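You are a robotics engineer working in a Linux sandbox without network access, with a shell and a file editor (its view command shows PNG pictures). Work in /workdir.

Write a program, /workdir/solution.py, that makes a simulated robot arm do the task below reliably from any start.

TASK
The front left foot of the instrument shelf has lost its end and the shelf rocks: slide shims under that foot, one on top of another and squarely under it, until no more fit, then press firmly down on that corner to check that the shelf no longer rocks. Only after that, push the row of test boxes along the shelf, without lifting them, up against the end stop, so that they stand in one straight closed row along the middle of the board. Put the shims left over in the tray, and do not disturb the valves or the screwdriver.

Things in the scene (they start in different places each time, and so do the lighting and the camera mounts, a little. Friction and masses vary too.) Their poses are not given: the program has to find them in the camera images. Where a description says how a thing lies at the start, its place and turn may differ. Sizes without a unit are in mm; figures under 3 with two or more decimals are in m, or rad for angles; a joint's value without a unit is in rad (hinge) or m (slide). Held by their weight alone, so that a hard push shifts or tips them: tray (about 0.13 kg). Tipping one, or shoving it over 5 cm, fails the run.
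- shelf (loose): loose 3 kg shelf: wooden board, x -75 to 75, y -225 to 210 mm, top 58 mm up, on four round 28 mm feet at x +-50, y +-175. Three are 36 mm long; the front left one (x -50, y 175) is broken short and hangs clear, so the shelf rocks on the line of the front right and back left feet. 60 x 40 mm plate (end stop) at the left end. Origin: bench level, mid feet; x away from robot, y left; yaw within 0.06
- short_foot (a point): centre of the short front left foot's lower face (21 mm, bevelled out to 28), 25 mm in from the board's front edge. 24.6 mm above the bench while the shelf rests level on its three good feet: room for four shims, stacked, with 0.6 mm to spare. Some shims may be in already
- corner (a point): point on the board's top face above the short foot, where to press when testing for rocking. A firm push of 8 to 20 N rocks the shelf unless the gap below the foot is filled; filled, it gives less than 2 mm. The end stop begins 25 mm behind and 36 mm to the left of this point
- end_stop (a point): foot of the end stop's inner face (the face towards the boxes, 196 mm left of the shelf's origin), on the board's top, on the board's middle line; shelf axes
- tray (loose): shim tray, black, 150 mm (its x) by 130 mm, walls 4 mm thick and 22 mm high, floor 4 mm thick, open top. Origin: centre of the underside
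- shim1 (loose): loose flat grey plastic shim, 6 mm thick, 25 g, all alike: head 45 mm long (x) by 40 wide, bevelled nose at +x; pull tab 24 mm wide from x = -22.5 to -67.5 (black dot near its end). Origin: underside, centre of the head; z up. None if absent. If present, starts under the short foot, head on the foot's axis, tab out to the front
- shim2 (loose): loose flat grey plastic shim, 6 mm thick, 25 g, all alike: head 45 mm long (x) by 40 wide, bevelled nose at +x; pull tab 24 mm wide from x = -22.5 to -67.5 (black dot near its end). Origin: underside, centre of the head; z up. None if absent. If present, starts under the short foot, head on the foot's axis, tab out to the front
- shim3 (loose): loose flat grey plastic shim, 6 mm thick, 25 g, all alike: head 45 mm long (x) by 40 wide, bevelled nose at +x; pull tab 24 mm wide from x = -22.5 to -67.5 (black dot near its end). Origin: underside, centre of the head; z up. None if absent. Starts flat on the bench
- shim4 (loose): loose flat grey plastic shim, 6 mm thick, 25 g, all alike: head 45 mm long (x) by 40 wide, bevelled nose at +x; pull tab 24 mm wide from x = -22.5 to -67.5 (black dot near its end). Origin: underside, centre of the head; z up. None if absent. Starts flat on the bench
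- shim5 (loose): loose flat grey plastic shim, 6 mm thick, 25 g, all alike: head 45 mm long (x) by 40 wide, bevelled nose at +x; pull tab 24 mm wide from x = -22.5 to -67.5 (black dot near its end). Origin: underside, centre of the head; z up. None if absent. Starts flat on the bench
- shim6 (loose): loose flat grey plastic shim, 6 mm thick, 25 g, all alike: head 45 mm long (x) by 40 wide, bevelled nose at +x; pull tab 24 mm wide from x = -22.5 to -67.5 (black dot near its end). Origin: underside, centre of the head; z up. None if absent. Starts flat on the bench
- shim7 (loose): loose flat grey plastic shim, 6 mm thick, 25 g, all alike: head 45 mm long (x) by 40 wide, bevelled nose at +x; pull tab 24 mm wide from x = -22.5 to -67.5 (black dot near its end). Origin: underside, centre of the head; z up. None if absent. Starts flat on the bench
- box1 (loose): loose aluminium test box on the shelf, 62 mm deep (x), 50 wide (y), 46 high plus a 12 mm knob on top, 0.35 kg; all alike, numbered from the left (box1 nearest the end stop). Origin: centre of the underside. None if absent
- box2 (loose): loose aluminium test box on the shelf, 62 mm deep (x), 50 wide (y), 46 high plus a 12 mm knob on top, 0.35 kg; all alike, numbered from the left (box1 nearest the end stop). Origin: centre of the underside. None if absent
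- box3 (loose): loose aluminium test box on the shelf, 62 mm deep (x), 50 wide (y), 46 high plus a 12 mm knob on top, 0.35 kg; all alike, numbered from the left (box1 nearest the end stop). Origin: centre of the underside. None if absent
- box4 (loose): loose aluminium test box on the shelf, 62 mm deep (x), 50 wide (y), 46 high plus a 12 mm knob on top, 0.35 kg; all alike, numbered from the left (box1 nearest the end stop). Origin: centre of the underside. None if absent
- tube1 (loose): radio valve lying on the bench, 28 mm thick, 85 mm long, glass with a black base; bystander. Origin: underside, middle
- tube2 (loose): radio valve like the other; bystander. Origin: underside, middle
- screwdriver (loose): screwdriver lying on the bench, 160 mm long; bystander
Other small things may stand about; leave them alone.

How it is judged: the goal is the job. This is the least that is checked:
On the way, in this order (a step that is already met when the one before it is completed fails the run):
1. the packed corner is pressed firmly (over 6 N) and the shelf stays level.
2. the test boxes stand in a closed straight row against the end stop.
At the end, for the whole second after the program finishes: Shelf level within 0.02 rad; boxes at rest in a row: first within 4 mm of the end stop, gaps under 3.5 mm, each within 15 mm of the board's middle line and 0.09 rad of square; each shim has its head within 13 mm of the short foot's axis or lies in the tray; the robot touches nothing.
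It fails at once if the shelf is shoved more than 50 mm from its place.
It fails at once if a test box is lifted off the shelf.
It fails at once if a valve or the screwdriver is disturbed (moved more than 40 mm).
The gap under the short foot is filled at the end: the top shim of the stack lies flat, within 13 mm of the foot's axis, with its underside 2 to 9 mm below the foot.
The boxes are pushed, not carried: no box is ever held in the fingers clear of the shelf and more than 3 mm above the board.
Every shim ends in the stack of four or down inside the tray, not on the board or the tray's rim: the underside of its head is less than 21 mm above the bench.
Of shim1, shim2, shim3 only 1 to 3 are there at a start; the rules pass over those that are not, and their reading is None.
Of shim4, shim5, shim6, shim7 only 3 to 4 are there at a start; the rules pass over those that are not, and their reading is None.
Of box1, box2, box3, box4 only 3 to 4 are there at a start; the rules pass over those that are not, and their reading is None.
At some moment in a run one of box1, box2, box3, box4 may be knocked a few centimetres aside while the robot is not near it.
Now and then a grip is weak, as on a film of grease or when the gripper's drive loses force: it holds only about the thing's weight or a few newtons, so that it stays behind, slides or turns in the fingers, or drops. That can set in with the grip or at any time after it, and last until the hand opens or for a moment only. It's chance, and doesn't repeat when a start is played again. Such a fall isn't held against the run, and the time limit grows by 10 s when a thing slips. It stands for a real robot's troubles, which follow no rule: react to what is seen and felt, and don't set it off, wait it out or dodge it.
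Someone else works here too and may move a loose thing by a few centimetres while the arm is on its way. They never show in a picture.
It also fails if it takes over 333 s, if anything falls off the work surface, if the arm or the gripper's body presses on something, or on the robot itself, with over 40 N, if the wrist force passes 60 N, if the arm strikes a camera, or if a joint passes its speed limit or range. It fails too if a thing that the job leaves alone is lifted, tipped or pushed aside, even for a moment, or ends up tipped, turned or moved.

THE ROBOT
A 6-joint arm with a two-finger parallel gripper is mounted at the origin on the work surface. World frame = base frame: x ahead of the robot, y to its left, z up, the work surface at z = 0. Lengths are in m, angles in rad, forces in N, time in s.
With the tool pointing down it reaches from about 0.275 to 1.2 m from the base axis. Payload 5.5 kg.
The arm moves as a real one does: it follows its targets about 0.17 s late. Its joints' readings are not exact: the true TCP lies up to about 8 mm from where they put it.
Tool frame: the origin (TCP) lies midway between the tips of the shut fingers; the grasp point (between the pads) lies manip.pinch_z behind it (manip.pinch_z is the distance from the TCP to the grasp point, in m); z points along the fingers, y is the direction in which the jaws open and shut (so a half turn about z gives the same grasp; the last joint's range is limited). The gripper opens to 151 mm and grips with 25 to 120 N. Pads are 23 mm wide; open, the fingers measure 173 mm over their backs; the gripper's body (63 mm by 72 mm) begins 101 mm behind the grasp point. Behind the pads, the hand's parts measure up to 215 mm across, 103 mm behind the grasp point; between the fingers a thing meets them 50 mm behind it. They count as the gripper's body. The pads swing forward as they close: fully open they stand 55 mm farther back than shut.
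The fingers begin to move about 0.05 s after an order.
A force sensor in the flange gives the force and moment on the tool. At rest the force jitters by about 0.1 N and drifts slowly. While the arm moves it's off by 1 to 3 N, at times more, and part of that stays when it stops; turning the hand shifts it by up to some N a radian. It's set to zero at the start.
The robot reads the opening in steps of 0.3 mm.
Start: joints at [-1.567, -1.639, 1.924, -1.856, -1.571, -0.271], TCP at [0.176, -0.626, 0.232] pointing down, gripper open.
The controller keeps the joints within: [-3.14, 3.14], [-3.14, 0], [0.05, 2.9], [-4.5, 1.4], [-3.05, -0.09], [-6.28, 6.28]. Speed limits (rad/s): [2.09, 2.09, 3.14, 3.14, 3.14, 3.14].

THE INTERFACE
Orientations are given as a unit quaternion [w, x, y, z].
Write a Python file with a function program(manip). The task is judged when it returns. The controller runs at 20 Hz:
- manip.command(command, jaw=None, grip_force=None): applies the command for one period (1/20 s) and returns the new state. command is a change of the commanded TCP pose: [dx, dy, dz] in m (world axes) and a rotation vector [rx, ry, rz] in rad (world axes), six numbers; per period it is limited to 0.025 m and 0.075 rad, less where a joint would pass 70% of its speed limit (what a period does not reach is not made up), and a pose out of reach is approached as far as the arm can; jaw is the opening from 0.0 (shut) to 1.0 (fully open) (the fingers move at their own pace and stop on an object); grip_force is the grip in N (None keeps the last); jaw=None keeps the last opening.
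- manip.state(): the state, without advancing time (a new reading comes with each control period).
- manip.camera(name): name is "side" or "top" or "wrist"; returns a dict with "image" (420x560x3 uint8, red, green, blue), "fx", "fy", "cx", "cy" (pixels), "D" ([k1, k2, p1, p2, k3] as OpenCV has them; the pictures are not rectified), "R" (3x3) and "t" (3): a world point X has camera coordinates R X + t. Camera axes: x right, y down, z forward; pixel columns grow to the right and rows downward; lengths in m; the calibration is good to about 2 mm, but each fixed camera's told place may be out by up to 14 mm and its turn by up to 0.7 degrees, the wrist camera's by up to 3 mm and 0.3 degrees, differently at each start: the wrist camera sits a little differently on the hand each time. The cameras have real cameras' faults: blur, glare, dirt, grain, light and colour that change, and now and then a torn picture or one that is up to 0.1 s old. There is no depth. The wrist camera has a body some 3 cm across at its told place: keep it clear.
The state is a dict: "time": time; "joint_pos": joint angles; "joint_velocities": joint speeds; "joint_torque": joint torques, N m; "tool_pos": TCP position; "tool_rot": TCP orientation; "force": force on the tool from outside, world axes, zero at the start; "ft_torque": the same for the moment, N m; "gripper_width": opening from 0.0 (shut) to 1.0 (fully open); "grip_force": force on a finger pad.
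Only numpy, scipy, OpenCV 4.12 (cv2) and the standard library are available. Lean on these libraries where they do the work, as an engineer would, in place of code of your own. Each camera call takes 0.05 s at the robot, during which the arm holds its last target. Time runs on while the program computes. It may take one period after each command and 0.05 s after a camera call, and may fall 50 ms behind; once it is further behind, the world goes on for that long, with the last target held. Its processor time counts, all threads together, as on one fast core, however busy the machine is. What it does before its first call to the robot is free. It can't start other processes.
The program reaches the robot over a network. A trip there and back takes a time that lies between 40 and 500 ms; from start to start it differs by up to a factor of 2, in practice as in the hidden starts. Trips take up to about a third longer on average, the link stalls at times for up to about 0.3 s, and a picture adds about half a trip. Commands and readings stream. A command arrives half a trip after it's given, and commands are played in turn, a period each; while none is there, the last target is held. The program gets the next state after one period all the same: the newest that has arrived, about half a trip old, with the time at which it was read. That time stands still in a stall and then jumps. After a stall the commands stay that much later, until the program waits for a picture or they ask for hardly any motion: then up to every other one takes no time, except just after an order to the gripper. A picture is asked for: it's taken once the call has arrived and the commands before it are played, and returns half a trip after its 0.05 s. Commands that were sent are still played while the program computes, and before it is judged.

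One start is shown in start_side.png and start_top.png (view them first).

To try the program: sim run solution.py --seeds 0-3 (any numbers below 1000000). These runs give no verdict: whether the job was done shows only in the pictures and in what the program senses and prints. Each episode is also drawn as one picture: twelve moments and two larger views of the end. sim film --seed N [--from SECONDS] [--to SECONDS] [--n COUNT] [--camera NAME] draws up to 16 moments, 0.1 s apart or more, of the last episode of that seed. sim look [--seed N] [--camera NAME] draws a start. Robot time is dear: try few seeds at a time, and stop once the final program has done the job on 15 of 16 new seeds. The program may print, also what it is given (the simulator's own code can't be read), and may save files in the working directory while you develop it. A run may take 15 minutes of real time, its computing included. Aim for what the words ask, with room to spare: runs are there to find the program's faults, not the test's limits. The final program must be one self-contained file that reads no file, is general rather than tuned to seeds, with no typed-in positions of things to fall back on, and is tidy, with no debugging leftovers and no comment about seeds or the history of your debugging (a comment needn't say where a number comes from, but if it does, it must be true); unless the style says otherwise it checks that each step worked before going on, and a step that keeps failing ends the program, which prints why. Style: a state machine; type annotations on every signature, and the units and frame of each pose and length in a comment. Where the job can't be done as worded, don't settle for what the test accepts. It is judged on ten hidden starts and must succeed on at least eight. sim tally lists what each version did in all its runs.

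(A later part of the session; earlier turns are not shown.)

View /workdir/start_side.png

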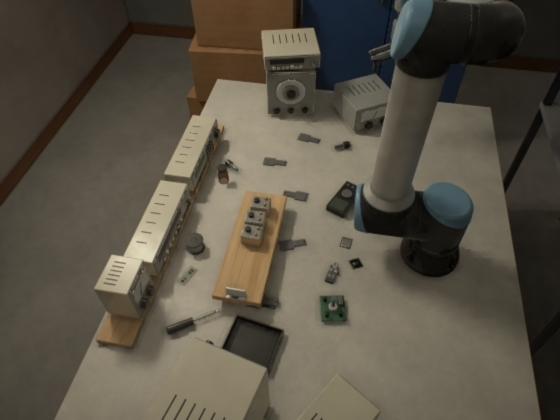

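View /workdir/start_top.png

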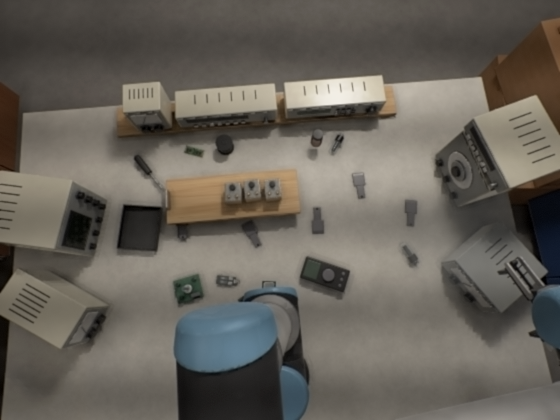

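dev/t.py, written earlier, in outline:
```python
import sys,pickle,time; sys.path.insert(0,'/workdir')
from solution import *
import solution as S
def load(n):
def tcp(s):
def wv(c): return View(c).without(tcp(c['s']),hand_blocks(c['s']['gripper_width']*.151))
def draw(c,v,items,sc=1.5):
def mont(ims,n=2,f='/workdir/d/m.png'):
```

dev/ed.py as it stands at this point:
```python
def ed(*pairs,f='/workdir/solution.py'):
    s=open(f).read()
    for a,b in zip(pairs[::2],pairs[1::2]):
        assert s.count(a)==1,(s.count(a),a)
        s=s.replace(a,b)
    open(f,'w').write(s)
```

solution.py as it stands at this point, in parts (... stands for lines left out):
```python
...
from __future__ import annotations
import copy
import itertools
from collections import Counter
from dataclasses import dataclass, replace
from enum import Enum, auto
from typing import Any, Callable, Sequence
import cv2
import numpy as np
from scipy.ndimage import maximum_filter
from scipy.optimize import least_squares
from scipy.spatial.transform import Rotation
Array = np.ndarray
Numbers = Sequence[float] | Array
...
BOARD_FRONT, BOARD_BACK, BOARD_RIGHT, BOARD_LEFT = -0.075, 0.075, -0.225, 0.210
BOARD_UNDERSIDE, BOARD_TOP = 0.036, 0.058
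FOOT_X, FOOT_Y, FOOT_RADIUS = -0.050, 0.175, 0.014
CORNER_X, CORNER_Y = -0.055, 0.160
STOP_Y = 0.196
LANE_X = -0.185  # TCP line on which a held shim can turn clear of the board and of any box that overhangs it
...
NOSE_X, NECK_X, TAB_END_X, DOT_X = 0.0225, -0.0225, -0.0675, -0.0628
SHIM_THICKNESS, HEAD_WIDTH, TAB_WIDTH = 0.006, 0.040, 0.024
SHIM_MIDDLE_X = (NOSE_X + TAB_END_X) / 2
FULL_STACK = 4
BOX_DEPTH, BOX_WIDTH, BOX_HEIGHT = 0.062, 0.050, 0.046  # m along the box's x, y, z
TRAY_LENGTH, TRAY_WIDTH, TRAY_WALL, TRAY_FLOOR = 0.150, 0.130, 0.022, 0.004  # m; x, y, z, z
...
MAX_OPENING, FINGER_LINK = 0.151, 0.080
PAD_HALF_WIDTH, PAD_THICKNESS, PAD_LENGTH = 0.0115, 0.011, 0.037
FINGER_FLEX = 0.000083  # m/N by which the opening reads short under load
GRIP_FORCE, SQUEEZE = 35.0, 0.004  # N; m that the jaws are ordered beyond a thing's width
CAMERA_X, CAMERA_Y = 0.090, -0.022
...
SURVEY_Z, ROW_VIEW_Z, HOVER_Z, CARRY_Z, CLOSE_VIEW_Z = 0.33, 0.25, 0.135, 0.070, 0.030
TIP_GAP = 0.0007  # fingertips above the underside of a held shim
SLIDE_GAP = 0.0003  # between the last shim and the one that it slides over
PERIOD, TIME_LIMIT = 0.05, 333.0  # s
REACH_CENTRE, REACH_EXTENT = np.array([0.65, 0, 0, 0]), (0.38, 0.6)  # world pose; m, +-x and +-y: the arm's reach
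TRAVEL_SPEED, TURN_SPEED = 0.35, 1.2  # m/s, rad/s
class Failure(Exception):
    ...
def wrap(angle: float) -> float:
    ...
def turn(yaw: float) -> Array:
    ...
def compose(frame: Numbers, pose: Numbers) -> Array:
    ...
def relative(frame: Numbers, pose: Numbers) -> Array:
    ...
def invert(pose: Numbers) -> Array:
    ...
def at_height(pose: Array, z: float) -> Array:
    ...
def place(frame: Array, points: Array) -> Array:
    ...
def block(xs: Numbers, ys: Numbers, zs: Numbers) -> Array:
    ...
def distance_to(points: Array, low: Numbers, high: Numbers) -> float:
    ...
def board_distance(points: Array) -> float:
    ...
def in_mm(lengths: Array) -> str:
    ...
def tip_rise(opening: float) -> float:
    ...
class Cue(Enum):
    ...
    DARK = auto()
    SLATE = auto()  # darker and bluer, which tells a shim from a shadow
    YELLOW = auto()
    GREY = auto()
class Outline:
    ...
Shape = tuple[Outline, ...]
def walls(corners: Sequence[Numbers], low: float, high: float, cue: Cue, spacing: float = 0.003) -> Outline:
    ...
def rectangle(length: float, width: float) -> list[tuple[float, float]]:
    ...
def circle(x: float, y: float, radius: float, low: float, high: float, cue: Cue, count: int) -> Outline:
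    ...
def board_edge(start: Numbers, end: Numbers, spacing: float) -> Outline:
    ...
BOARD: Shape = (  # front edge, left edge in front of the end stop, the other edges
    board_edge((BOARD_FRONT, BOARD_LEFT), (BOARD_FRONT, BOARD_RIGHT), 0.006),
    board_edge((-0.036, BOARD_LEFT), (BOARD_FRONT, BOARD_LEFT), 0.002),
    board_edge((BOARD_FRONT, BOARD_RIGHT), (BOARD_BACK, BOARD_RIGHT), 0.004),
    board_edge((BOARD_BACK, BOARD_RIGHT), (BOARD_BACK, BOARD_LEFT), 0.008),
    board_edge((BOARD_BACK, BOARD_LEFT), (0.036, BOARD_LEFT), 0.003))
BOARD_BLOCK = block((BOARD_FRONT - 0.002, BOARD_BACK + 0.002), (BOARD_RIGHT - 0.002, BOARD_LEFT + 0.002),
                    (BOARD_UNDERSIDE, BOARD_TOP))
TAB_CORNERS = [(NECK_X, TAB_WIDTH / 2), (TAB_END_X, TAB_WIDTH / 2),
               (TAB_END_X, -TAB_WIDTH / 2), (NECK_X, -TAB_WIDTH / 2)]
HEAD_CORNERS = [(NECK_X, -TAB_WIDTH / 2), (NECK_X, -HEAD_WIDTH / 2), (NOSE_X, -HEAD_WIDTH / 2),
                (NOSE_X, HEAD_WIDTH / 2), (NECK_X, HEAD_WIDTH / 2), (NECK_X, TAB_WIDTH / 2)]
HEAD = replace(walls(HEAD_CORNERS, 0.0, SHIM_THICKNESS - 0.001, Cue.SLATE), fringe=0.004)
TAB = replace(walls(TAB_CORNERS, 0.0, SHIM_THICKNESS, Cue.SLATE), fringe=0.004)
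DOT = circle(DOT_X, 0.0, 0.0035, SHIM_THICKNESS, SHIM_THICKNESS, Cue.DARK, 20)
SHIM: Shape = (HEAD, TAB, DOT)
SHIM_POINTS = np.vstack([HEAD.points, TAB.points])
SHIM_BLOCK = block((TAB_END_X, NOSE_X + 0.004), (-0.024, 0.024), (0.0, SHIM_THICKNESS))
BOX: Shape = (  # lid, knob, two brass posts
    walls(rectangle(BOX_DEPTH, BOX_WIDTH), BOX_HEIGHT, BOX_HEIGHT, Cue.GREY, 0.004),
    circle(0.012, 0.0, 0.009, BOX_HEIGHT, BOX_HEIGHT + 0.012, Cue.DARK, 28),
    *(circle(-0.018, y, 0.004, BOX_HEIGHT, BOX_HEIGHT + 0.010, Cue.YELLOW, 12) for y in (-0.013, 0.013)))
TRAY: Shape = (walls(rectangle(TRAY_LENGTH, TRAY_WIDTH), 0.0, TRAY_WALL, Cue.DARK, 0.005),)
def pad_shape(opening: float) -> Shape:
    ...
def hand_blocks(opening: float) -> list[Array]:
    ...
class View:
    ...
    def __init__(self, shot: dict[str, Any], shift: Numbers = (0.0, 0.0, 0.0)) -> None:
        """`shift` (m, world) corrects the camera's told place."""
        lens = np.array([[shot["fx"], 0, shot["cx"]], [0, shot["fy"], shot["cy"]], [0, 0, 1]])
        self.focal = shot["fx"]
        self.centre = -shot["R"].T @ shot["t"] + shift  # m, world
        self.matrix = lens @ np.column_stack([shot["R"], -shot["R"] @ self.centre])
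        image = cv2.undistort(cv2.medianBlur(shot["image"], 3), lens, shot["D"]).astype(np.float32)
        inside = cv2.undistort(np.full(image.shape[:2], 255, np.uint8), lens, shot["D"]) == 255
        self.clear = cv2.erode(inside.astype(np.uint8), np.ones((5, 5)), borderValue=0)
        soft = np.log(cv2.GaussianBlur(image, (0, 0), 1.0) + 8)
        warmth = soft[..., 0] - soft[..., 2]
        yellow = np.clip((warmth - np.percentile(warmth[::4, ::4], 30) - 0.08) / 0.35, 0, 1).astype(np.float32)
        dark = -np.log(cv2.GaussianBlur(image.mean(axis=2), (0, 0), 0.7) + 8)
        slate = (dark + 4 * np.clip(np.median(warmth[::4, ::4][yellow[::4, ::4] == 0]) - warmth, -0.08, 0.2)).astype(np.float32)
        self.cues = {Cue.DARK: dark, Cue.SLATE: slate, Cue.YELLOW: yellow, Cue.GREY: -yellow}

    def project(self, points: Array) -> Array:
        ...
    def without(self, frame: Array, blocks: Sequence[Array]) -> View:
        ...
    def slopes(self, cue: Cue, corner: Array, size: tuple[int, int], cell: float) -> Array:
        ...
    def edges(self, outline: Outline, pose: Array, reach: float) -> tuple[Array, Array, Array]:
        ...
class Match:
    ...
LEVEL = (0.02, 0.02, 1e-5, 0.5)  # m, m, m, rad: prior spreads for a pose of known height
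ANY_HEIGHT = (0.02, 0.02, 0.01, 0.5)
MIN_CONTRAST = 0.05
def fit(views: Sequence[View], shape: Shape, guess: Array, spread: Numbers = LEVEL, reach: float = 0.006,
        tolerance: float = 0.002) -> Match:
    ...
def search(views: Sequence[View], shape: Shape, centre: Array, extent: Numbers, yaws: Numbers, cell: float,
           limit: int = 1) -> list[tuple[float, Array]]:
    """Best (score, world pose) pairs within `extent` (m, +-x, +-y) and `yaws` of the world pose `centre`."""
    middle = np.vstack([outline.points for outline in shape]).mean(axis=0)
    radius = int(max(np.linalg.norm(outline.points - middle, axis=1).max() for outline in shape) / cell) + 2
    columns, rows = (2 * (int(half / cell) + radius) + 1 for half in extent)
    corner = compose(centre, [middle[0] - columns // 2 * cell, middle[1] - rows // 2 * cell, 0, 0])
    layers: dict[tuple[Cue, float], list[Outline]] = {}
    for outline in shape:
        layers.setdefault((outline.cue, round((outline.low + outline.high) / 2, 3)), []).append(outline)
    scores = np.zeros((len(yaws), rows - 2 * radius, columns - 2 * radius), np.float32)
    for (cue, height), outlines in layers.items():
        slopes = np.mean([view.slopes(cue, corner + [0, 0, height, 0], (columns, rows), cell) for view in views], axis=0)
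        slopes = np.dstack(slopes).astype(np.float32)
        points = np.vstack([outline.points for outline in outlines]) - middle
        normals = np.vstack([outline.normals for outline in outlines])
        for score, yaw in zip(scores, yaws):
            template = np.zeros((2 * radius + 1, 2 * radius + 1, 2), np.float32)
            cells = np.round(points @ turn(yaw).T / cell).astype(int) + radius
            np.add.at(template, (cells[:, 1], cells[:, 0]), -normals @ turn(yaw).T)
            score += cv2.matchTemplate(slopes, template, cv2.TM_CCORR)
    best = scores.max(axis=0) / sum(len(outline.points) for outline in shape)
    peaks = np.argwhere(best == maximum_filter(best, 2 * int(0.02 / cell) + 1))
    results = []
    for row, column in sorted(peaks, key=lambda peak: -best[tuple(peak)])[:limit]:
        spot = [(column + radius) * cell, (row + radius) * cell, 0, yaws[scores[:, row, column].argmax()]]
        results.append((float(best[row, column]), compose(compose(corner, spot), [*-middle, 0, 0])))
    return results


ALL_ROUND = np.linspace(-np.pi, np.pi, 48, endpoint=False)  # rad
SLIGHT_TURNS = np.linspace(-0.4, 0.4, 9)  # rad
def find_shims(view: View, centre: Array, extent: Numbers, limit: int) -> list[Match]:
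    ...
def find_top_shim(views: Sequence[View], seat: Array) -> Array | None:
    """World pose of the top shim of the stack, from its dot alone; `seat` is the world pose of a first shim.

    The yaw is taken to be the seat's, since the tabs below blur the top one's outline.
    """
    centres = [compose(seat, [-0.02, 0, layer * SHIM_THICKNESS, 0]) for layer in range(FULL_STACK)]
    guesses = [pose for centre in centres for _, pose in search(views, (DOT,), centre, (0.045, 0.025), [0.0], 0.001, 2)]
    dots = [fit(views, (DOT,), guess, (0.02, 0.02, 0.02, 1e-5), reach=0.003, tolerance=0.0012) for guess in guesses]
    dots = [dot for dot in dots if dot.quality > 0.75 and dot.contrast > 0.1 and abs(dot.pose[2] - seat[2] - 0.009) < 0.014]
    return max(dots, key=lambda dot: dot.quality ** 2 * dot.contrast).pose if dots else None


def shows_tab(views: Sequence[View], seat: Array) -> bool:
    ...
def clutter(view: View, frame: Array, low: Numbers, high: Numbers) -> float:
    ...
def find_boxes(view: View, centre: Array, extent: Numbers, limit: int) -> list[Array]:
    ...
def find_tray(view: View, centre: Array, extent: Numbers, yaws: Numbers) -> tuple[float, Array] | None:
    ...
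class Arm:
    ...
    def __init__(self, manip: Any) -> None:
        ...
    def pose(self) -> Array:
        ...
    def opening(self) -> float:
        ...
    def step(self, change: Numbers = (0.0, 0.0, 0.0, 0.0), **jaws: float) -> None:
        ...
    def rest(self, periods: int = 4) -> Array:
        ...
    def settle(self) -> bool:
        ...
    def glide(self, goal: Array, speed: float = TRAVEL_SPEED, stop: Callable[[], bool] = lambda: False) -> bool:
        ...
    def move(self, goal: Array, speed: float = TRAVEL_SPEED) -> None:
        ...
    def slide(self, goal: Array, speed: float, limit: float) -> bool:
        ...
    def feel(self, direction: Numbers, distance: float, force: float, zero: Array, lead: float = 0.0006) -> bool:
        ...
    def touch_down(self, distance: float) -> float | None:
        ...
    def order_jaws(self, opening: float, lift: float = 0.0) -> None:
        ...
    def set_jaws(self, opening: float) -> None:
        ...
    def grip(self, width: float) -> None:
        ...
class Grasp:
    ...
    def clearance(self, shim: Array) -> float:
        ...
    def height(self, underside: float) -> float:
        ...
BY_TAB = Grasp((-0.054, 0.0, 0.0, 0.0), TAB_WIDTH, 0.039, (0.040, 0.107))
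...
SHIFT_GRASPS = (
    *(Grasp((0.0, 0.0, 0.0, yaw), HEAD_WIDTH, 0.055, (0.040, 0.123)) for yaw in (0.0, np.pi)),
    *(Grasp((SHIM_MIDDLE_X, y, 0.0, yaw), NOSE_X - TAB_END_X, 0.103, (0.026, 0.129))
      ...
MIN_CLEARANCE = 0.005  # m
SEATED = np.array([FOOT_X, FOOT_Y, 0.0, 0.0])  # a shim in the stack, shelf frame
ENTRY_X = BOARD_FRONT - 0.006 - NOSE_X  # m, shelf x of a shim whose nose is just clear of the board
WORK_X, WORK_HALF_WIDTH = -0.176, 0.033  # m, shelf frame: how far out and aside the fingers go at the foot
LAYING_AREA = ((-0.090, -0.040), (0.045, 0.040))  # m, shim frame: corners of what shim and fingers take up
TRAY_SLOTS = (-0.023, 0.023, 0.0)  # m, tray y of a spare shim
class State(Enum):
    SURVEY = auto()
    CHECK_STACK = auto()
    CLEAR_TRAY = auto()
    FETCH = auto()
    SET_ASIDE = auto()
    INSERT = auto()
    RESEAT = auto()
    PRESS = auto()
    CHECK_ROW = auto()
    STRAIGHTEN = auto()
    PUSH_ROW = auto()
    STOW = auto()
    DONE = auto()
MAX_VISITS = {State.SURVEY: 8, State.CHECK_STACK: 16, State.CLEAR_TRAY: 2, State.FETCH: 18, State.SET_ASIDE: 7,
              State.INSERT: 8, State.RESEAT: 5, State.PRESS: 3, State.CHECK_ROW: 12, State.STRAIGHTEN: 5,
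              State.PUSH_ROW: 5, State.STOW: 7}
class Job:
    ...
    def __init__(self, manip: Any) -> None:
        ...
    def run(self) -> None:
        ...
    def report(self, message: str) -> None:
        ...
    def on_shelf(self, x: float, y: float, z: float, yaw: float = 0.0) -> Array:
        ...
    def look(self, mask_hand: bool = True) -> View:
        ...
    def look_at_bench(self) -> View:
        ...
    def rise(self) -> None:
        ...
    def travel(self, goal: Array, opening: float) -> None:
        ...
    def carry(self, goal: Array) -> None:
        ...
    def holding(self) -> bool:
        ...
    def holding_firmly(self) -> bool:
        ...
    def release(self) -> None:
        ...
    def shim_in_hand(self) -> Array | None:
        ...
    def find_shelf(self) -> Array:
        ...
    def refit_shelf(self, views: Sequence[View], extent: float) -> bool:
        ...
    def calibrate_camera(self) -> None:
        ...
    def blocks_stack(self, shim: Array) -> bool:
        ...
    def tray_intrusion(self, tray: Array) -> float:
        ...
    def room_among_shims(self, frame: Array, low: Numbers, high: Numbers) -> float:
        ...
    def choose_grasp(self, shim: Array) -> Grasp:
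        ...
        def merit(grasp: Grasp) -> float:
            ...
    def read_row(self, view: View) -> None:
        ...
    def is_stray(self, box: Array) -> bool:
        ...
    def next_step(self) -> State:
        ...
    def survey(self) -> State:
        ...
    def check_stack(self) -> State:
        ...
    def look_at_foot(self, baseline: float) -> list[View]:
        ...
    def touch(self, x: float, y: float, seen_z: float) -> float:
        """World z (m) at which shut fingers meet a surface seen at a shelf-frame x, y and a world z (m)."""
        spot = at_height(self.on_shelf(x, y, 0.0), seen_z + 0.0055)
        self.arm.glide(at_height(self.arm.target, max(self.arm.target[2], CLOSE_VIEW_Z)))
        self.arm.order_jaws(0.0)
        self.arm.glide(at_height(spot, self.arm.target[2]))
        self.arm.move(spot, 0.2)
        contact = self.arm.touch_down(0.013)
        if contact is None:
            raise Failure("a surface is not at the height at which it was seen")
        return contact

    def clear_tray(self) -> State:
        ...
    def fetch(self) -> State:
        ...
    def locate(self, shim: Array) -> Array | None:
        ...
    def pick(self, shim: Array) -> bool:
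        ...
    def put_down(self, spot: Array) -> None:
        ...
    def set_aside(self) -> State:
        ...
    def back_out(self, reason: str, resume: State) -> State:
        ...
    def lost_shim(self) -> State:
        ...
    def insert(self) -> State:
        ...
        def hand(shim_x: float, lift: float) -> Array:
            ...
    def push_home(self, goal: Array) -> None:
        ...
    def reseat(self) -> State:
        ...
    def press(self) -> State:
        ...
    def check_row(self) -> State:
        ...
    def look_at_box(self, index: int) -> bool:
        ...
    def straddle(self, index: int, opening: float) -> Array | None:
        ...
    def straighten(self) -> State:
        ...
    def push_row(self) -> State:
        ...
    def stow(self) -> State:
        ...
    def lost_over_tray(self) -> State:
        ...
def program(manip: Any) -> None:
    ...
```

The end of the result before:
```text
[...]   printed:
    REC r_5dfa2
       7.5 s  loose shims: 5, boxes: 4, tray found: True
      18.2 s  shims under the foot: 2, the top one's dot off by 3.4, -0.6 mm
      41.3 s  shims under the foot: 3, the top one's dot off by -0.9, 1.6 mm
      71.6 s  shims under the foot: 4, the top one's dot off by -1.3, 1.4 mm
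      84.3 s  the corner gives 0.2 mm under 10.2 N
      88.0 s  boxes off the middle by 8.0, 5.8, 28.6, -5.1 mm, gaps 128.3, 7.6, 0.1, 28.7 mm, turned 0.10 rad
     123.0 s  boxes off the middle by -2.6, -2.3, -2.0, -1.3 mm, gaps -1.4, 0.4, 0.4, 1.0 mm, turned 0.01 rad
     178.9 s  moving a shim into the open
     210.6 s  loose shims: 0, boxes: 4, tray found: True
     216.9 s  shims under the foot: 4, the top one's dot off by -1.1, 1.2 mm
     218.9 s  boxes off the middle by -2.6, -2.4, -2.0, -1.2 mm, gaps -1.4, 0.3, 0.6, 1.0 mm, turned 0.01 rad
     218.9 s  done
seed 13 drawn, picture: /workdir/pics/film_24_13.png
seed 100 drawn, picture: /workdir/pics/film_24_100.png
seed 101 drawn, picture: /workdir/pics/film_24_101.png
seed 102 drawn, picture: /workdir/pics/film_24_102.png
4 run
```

```bash
cd /workdir/dev; python3 - <<'E'
from t import *
for n in ('r_5dfa2','r_3900b','r_f29cd'):
    P,L=load(n);z=[(s['time'],s['tool_pos'][2],s['force'][2]) for c,k,s in L if 12<s['time']<22 and s['tool_pos'][2]<.03]
    print(n,[(round(t,1),round(a*1e3,1)) for t,a,f in z[::8]])
from ed import ed
ed('seen_z + 0.0055)','seen_z + 0.008)','self.arm.touch_down(0.013)','self.arm.touch_down(0.016)',
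'''        slate = (dark + 4 * np.clip(np.median(warmth[::4, ::4][yellow[::4, ::4] == 0]) - warmth, -0.08, 0.2)).astype(np.float32)
''','''        blueness = np.median(warmth[::4, ::4][yellow[::4, ::4] == 0]) - warmth
        slate = (dark + 4 * np.clip(blueness, -0.08, 0.2)).astype(np.float32)
''',
'''        slopes = np.mean([view.slopes(cue, corner + [0, 0, height, 0], (columns, rows), cell) for view in views], axis=0)
        slopes = np.dstack(slopes).astype(np.float32)
''','''        per_view = [view.slopes(cue, corner + [0, 0, height, 0], (columns, rows), cell) for view in views]
        slopes = np.dstack(np.mean(per_view, axis=0)).astype(np.float32)
''',
'''    dots = [dot for dot in dots if dot.quality > 0.75 and dot.contrast > 0.1 and abs(dot.pose[2] - seat[2] - 0.009) < 0.014]
''','''    dots = [dot for dot in dots if dot.quality > 0.75 and dot.contrast > 0.1 and -0.008 < dot.pose[2] - seat[2] < 0.025]
''')
E
cat > inj1.py <<'E'
WORK_HALF_WIDTH=0.048
_sl=Arm.slide;_n=[0]
def _slide(s,goal,speed,limit):
    r=_sl(s,goal,speed,limit)
    if limit==5.0 and speed==0.04:
        _n[0]+=1
        if _n[0]==1:
            print('INJECT drop at entry');s.set_jaws(.035);s.rest(10);s.set_jaws(.02)
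    return r
Arm.slide=_slide
E
cat > inj2.py <<'E'
_c=Job.carry;_n=[0]
def _carry(s,goal):
    _n[0]+=1
    if _n[0] in (2,6):
        print('INJECT drop in transit');st=s.arm.step;k=[0]
        def step(*a,**kw):
            k[0]+=1
            if k[0]==32: kw=dict(jaw=.25)
            if k[0]==44: kw=dict(jaw=.02/.151)
            st(*a,**kw)
        s.arm.step=step;_c(s,goal);del s.arm.step
    else:_c(s,goal)
Job.carry=_carry
E
cd ..; cat solution.py dev/inj1.py dev/wrap.py > dev/r1.py; cat solution.py dev/inj2.py dev/wrap.py > dev/r2.py; (sim run dev/r1.py --seeds 13 > d/i1.log 2>&1; sim run dev/r2.py --seeds 9 > d/i2.log 2>&1); cat d/i1.log d/i2.log
```

```text
r_5dfa2 [(14.8, np.float64(23.3)), (15.2, np.float64(5.3)), (15.6, np.float64(5.1)), (16.0, np.float64(4.5)), (16.4, np.float64(3.8)), (16.8, np.float64(18.3)), (17.3, np.float64(23.8)), (17.7, np.float64(16.2)), (18.1, np.float64(16.1)), (18.5, np.float64(17.3))]
r_3900b [(14.2, np.float64(28.5)), (14.7, np.float64(7.8)), (15.1, np.float64(7.4)), (15.4, np.float64(6.8)), (15.9, np.float64(6.1)), (16.2, np.float64(5.4)), (16.6, np.float64(4.7)), (17.1, np.float64(4.0)), (17.5, np.float64(4.4)), (17.9, np.float64(29.4)), (18.3, np.float64(20.7)), (18.7, np.float64(20.3)), (19.1, np.float64(19.7)), (19.5, np.float64(19.1)), (19.9, np.float64(18.4)), (20.3, np.float64(17.7)), (20.7, np.float64(17.0)), (21.1, np.float64(16.3)), (21.5, np.float64(15.9))]
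r_f29cd [(14.6, np.float64(28.8)), (15.0, np.float64(10.8)), (15.4, np.float64(10.6)), (15.8, np.float64(9.9)), (16.2, np.float64(9.2)), (16.6, np.float64(8.5)), (17.0, np.float64(7.8)), (17.4, np.float64(7.1)), (17.8, np.float64(6.4)), (18.2, np.float64(5.7)), (18.6, np.float64(5.0)), (19.0, np.float64(4.3)), (19.4, np.float64(4.8)), (19.8, np.float64(29.5)), (20.3, np.float64(13.6)), (20.7, np.float64(12.9)), (21.1, np.float64(12.4)), (21.5, np.float64(11.7)), (21.9, np.float64(11.0))]
seed 13: ran (305.93 s, 7.54 s of it while the program computed)
  peaks (forces smoothed over 0.04 s; joint_speed as a share of its limit): {'wrist_N': 20.88, 'joint_speed': 0.55}; upsets: ['tray was moved 32 mm at 9.9 s', 'box1 knocked at 47.1 s']
  printed:
    REC r_7956f
       7.1 s  loose shims: 5, boxes: 4, tray found: True
      14.4 s  the tray is in the way at the foot; moving it by 19 mm
      35.4 s  shims under the foot: 2, the top one's dot off by 3.2, 1.9 mm
    INJECT drop at entry
      52.2 s  the shim has dropped
      59.2 s  loose shims: 5, boxes: 4, tray found: True
      65.7 s  there is no shim where one was seen
      84.2 s  the shim has slipped in the fingers
      94.7 s  shims under the foot: 1, the top one's dot off by -53.9, 1.1 mm
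      94.7 s  a shim has fallen off the stack
     109.2 s  clearing a shim away from the foot
     119.0 s  shims under the foot: 2, the top one's dot off by 4.9, 2.1 mm
     142.0 s  shims under the foot: 3, the top one's dot off by -0.2, 0.5 mm
     170.2 s  shims under the foot: 4, the top one's dot off by -0.5, 0.6 mm
     180.2 s  the corner gives 0.3 mm under 11.2 N
     183.8 s  boxes off the middle by 11.7, 3.1, 1.4, -8.2 mm, gaps 63.0, 76.1, 10.8, 11.4 mm, turned 0.07 rad
     213.4 s  boxes off the middle by 0.2, 0.2, 1.0, 0.7 mm, gaps -2.3, 0.4, 0.6, 0.6 mm, turned 0.01 rad
     265.8 s  moving a shim into the open
     296.4 s  loose shims: 0, boxes: 4, tray found: True
     302.5 s  shims under the foot: 4, the top one's dot off by -0.4, 0.5 mm
     304.4 s  boxes off the middle by -0.1, 0.2, 1.1, 0.6 mm, gaps -2.2, 0.3, 1.0, 0.7 mm, turned 0.02 rad
     304.4 s  done
seed 13 drawn, picture: /workdir/pics/film_25_13.png
1 run
seed 9: ran (271.97 s, 10.62 s of it while the program computed)
  peaks (forces smoothed over 0.04 s; joint_speed as a share of its limit): {'wrist_N': 23.63, 'joint_speed': 0.55}; upsets: ['tray was moved 22 mm at 10.8 s', 'box4 knocked at 38.0 s']
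  printed:
    REC r_22d61
       7.8 s  loose shims: 4, boxes: 4, tray found: True
      27.3 s  shims under the foot: 1, the top one's dot off by 1.6, 1.1 mm
      46.1 s  the shim has slipped in the fingers
    INJECT drop in transit
      49.4 s  the shim has dropped
      57.3 s  loose shims: 4, boxes: 4, tray found: True
      73.6 s  loose shims: 4, boxes: 4, tray found: True
      79.0 s  shims under the foot: 1, the top one's dot off by 3.4, 1.0 mm
     104.3 s  shims under the foot: 2, the top one's dot off by -0.4, 1.3 mm
     130.3 s  shims under the foot: 3, the top one's dot off by -0.8, 1.0 mm
     162.7 s  shims under the foot: 4, the top one's dot off by -0.6, 0.8 mm
     171.9 s  the corner gives 0.4 mm under 10.9 N
     175.7 s  boxes off the middle by -1.9, -7.9, -4.3, 0.4 mm, gaps 122.7, 11.0, 5.2, 2.1 mm, turned 0.07 rad
     206.1 s  boxes off the middle by -0.5, -0.5, -0.5, -0.8 mm, gaps -2.4, -0.0, 0.9, 0.8 mm, turned 0.02 rad
    INJECT drop in transit
     221.7 s  the shim has dropped
     229.0 s  loose shims: 1, boxes: 4, tray found: True
     235.4 s  shims under the foot: 4, the top one's dot off by -0.4, 0.7 mm
     261.8 s  loose shims: 0, boxes: 4, tray found: True
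     268.3 s  shims under the foot: 4, the top one's dot off by -0.3, 0.8 mm
     270.4 s  boxes off the middle by -0.6, -0.6, -0.5, -0.9 mm, gaps -2.2, 0.4, 0.7, 0.7 mm, turned 0.02 rad
     270.4 s  done
seed 9 drawn, picture: /workdir/pics/film_26_9.png
1 run
```

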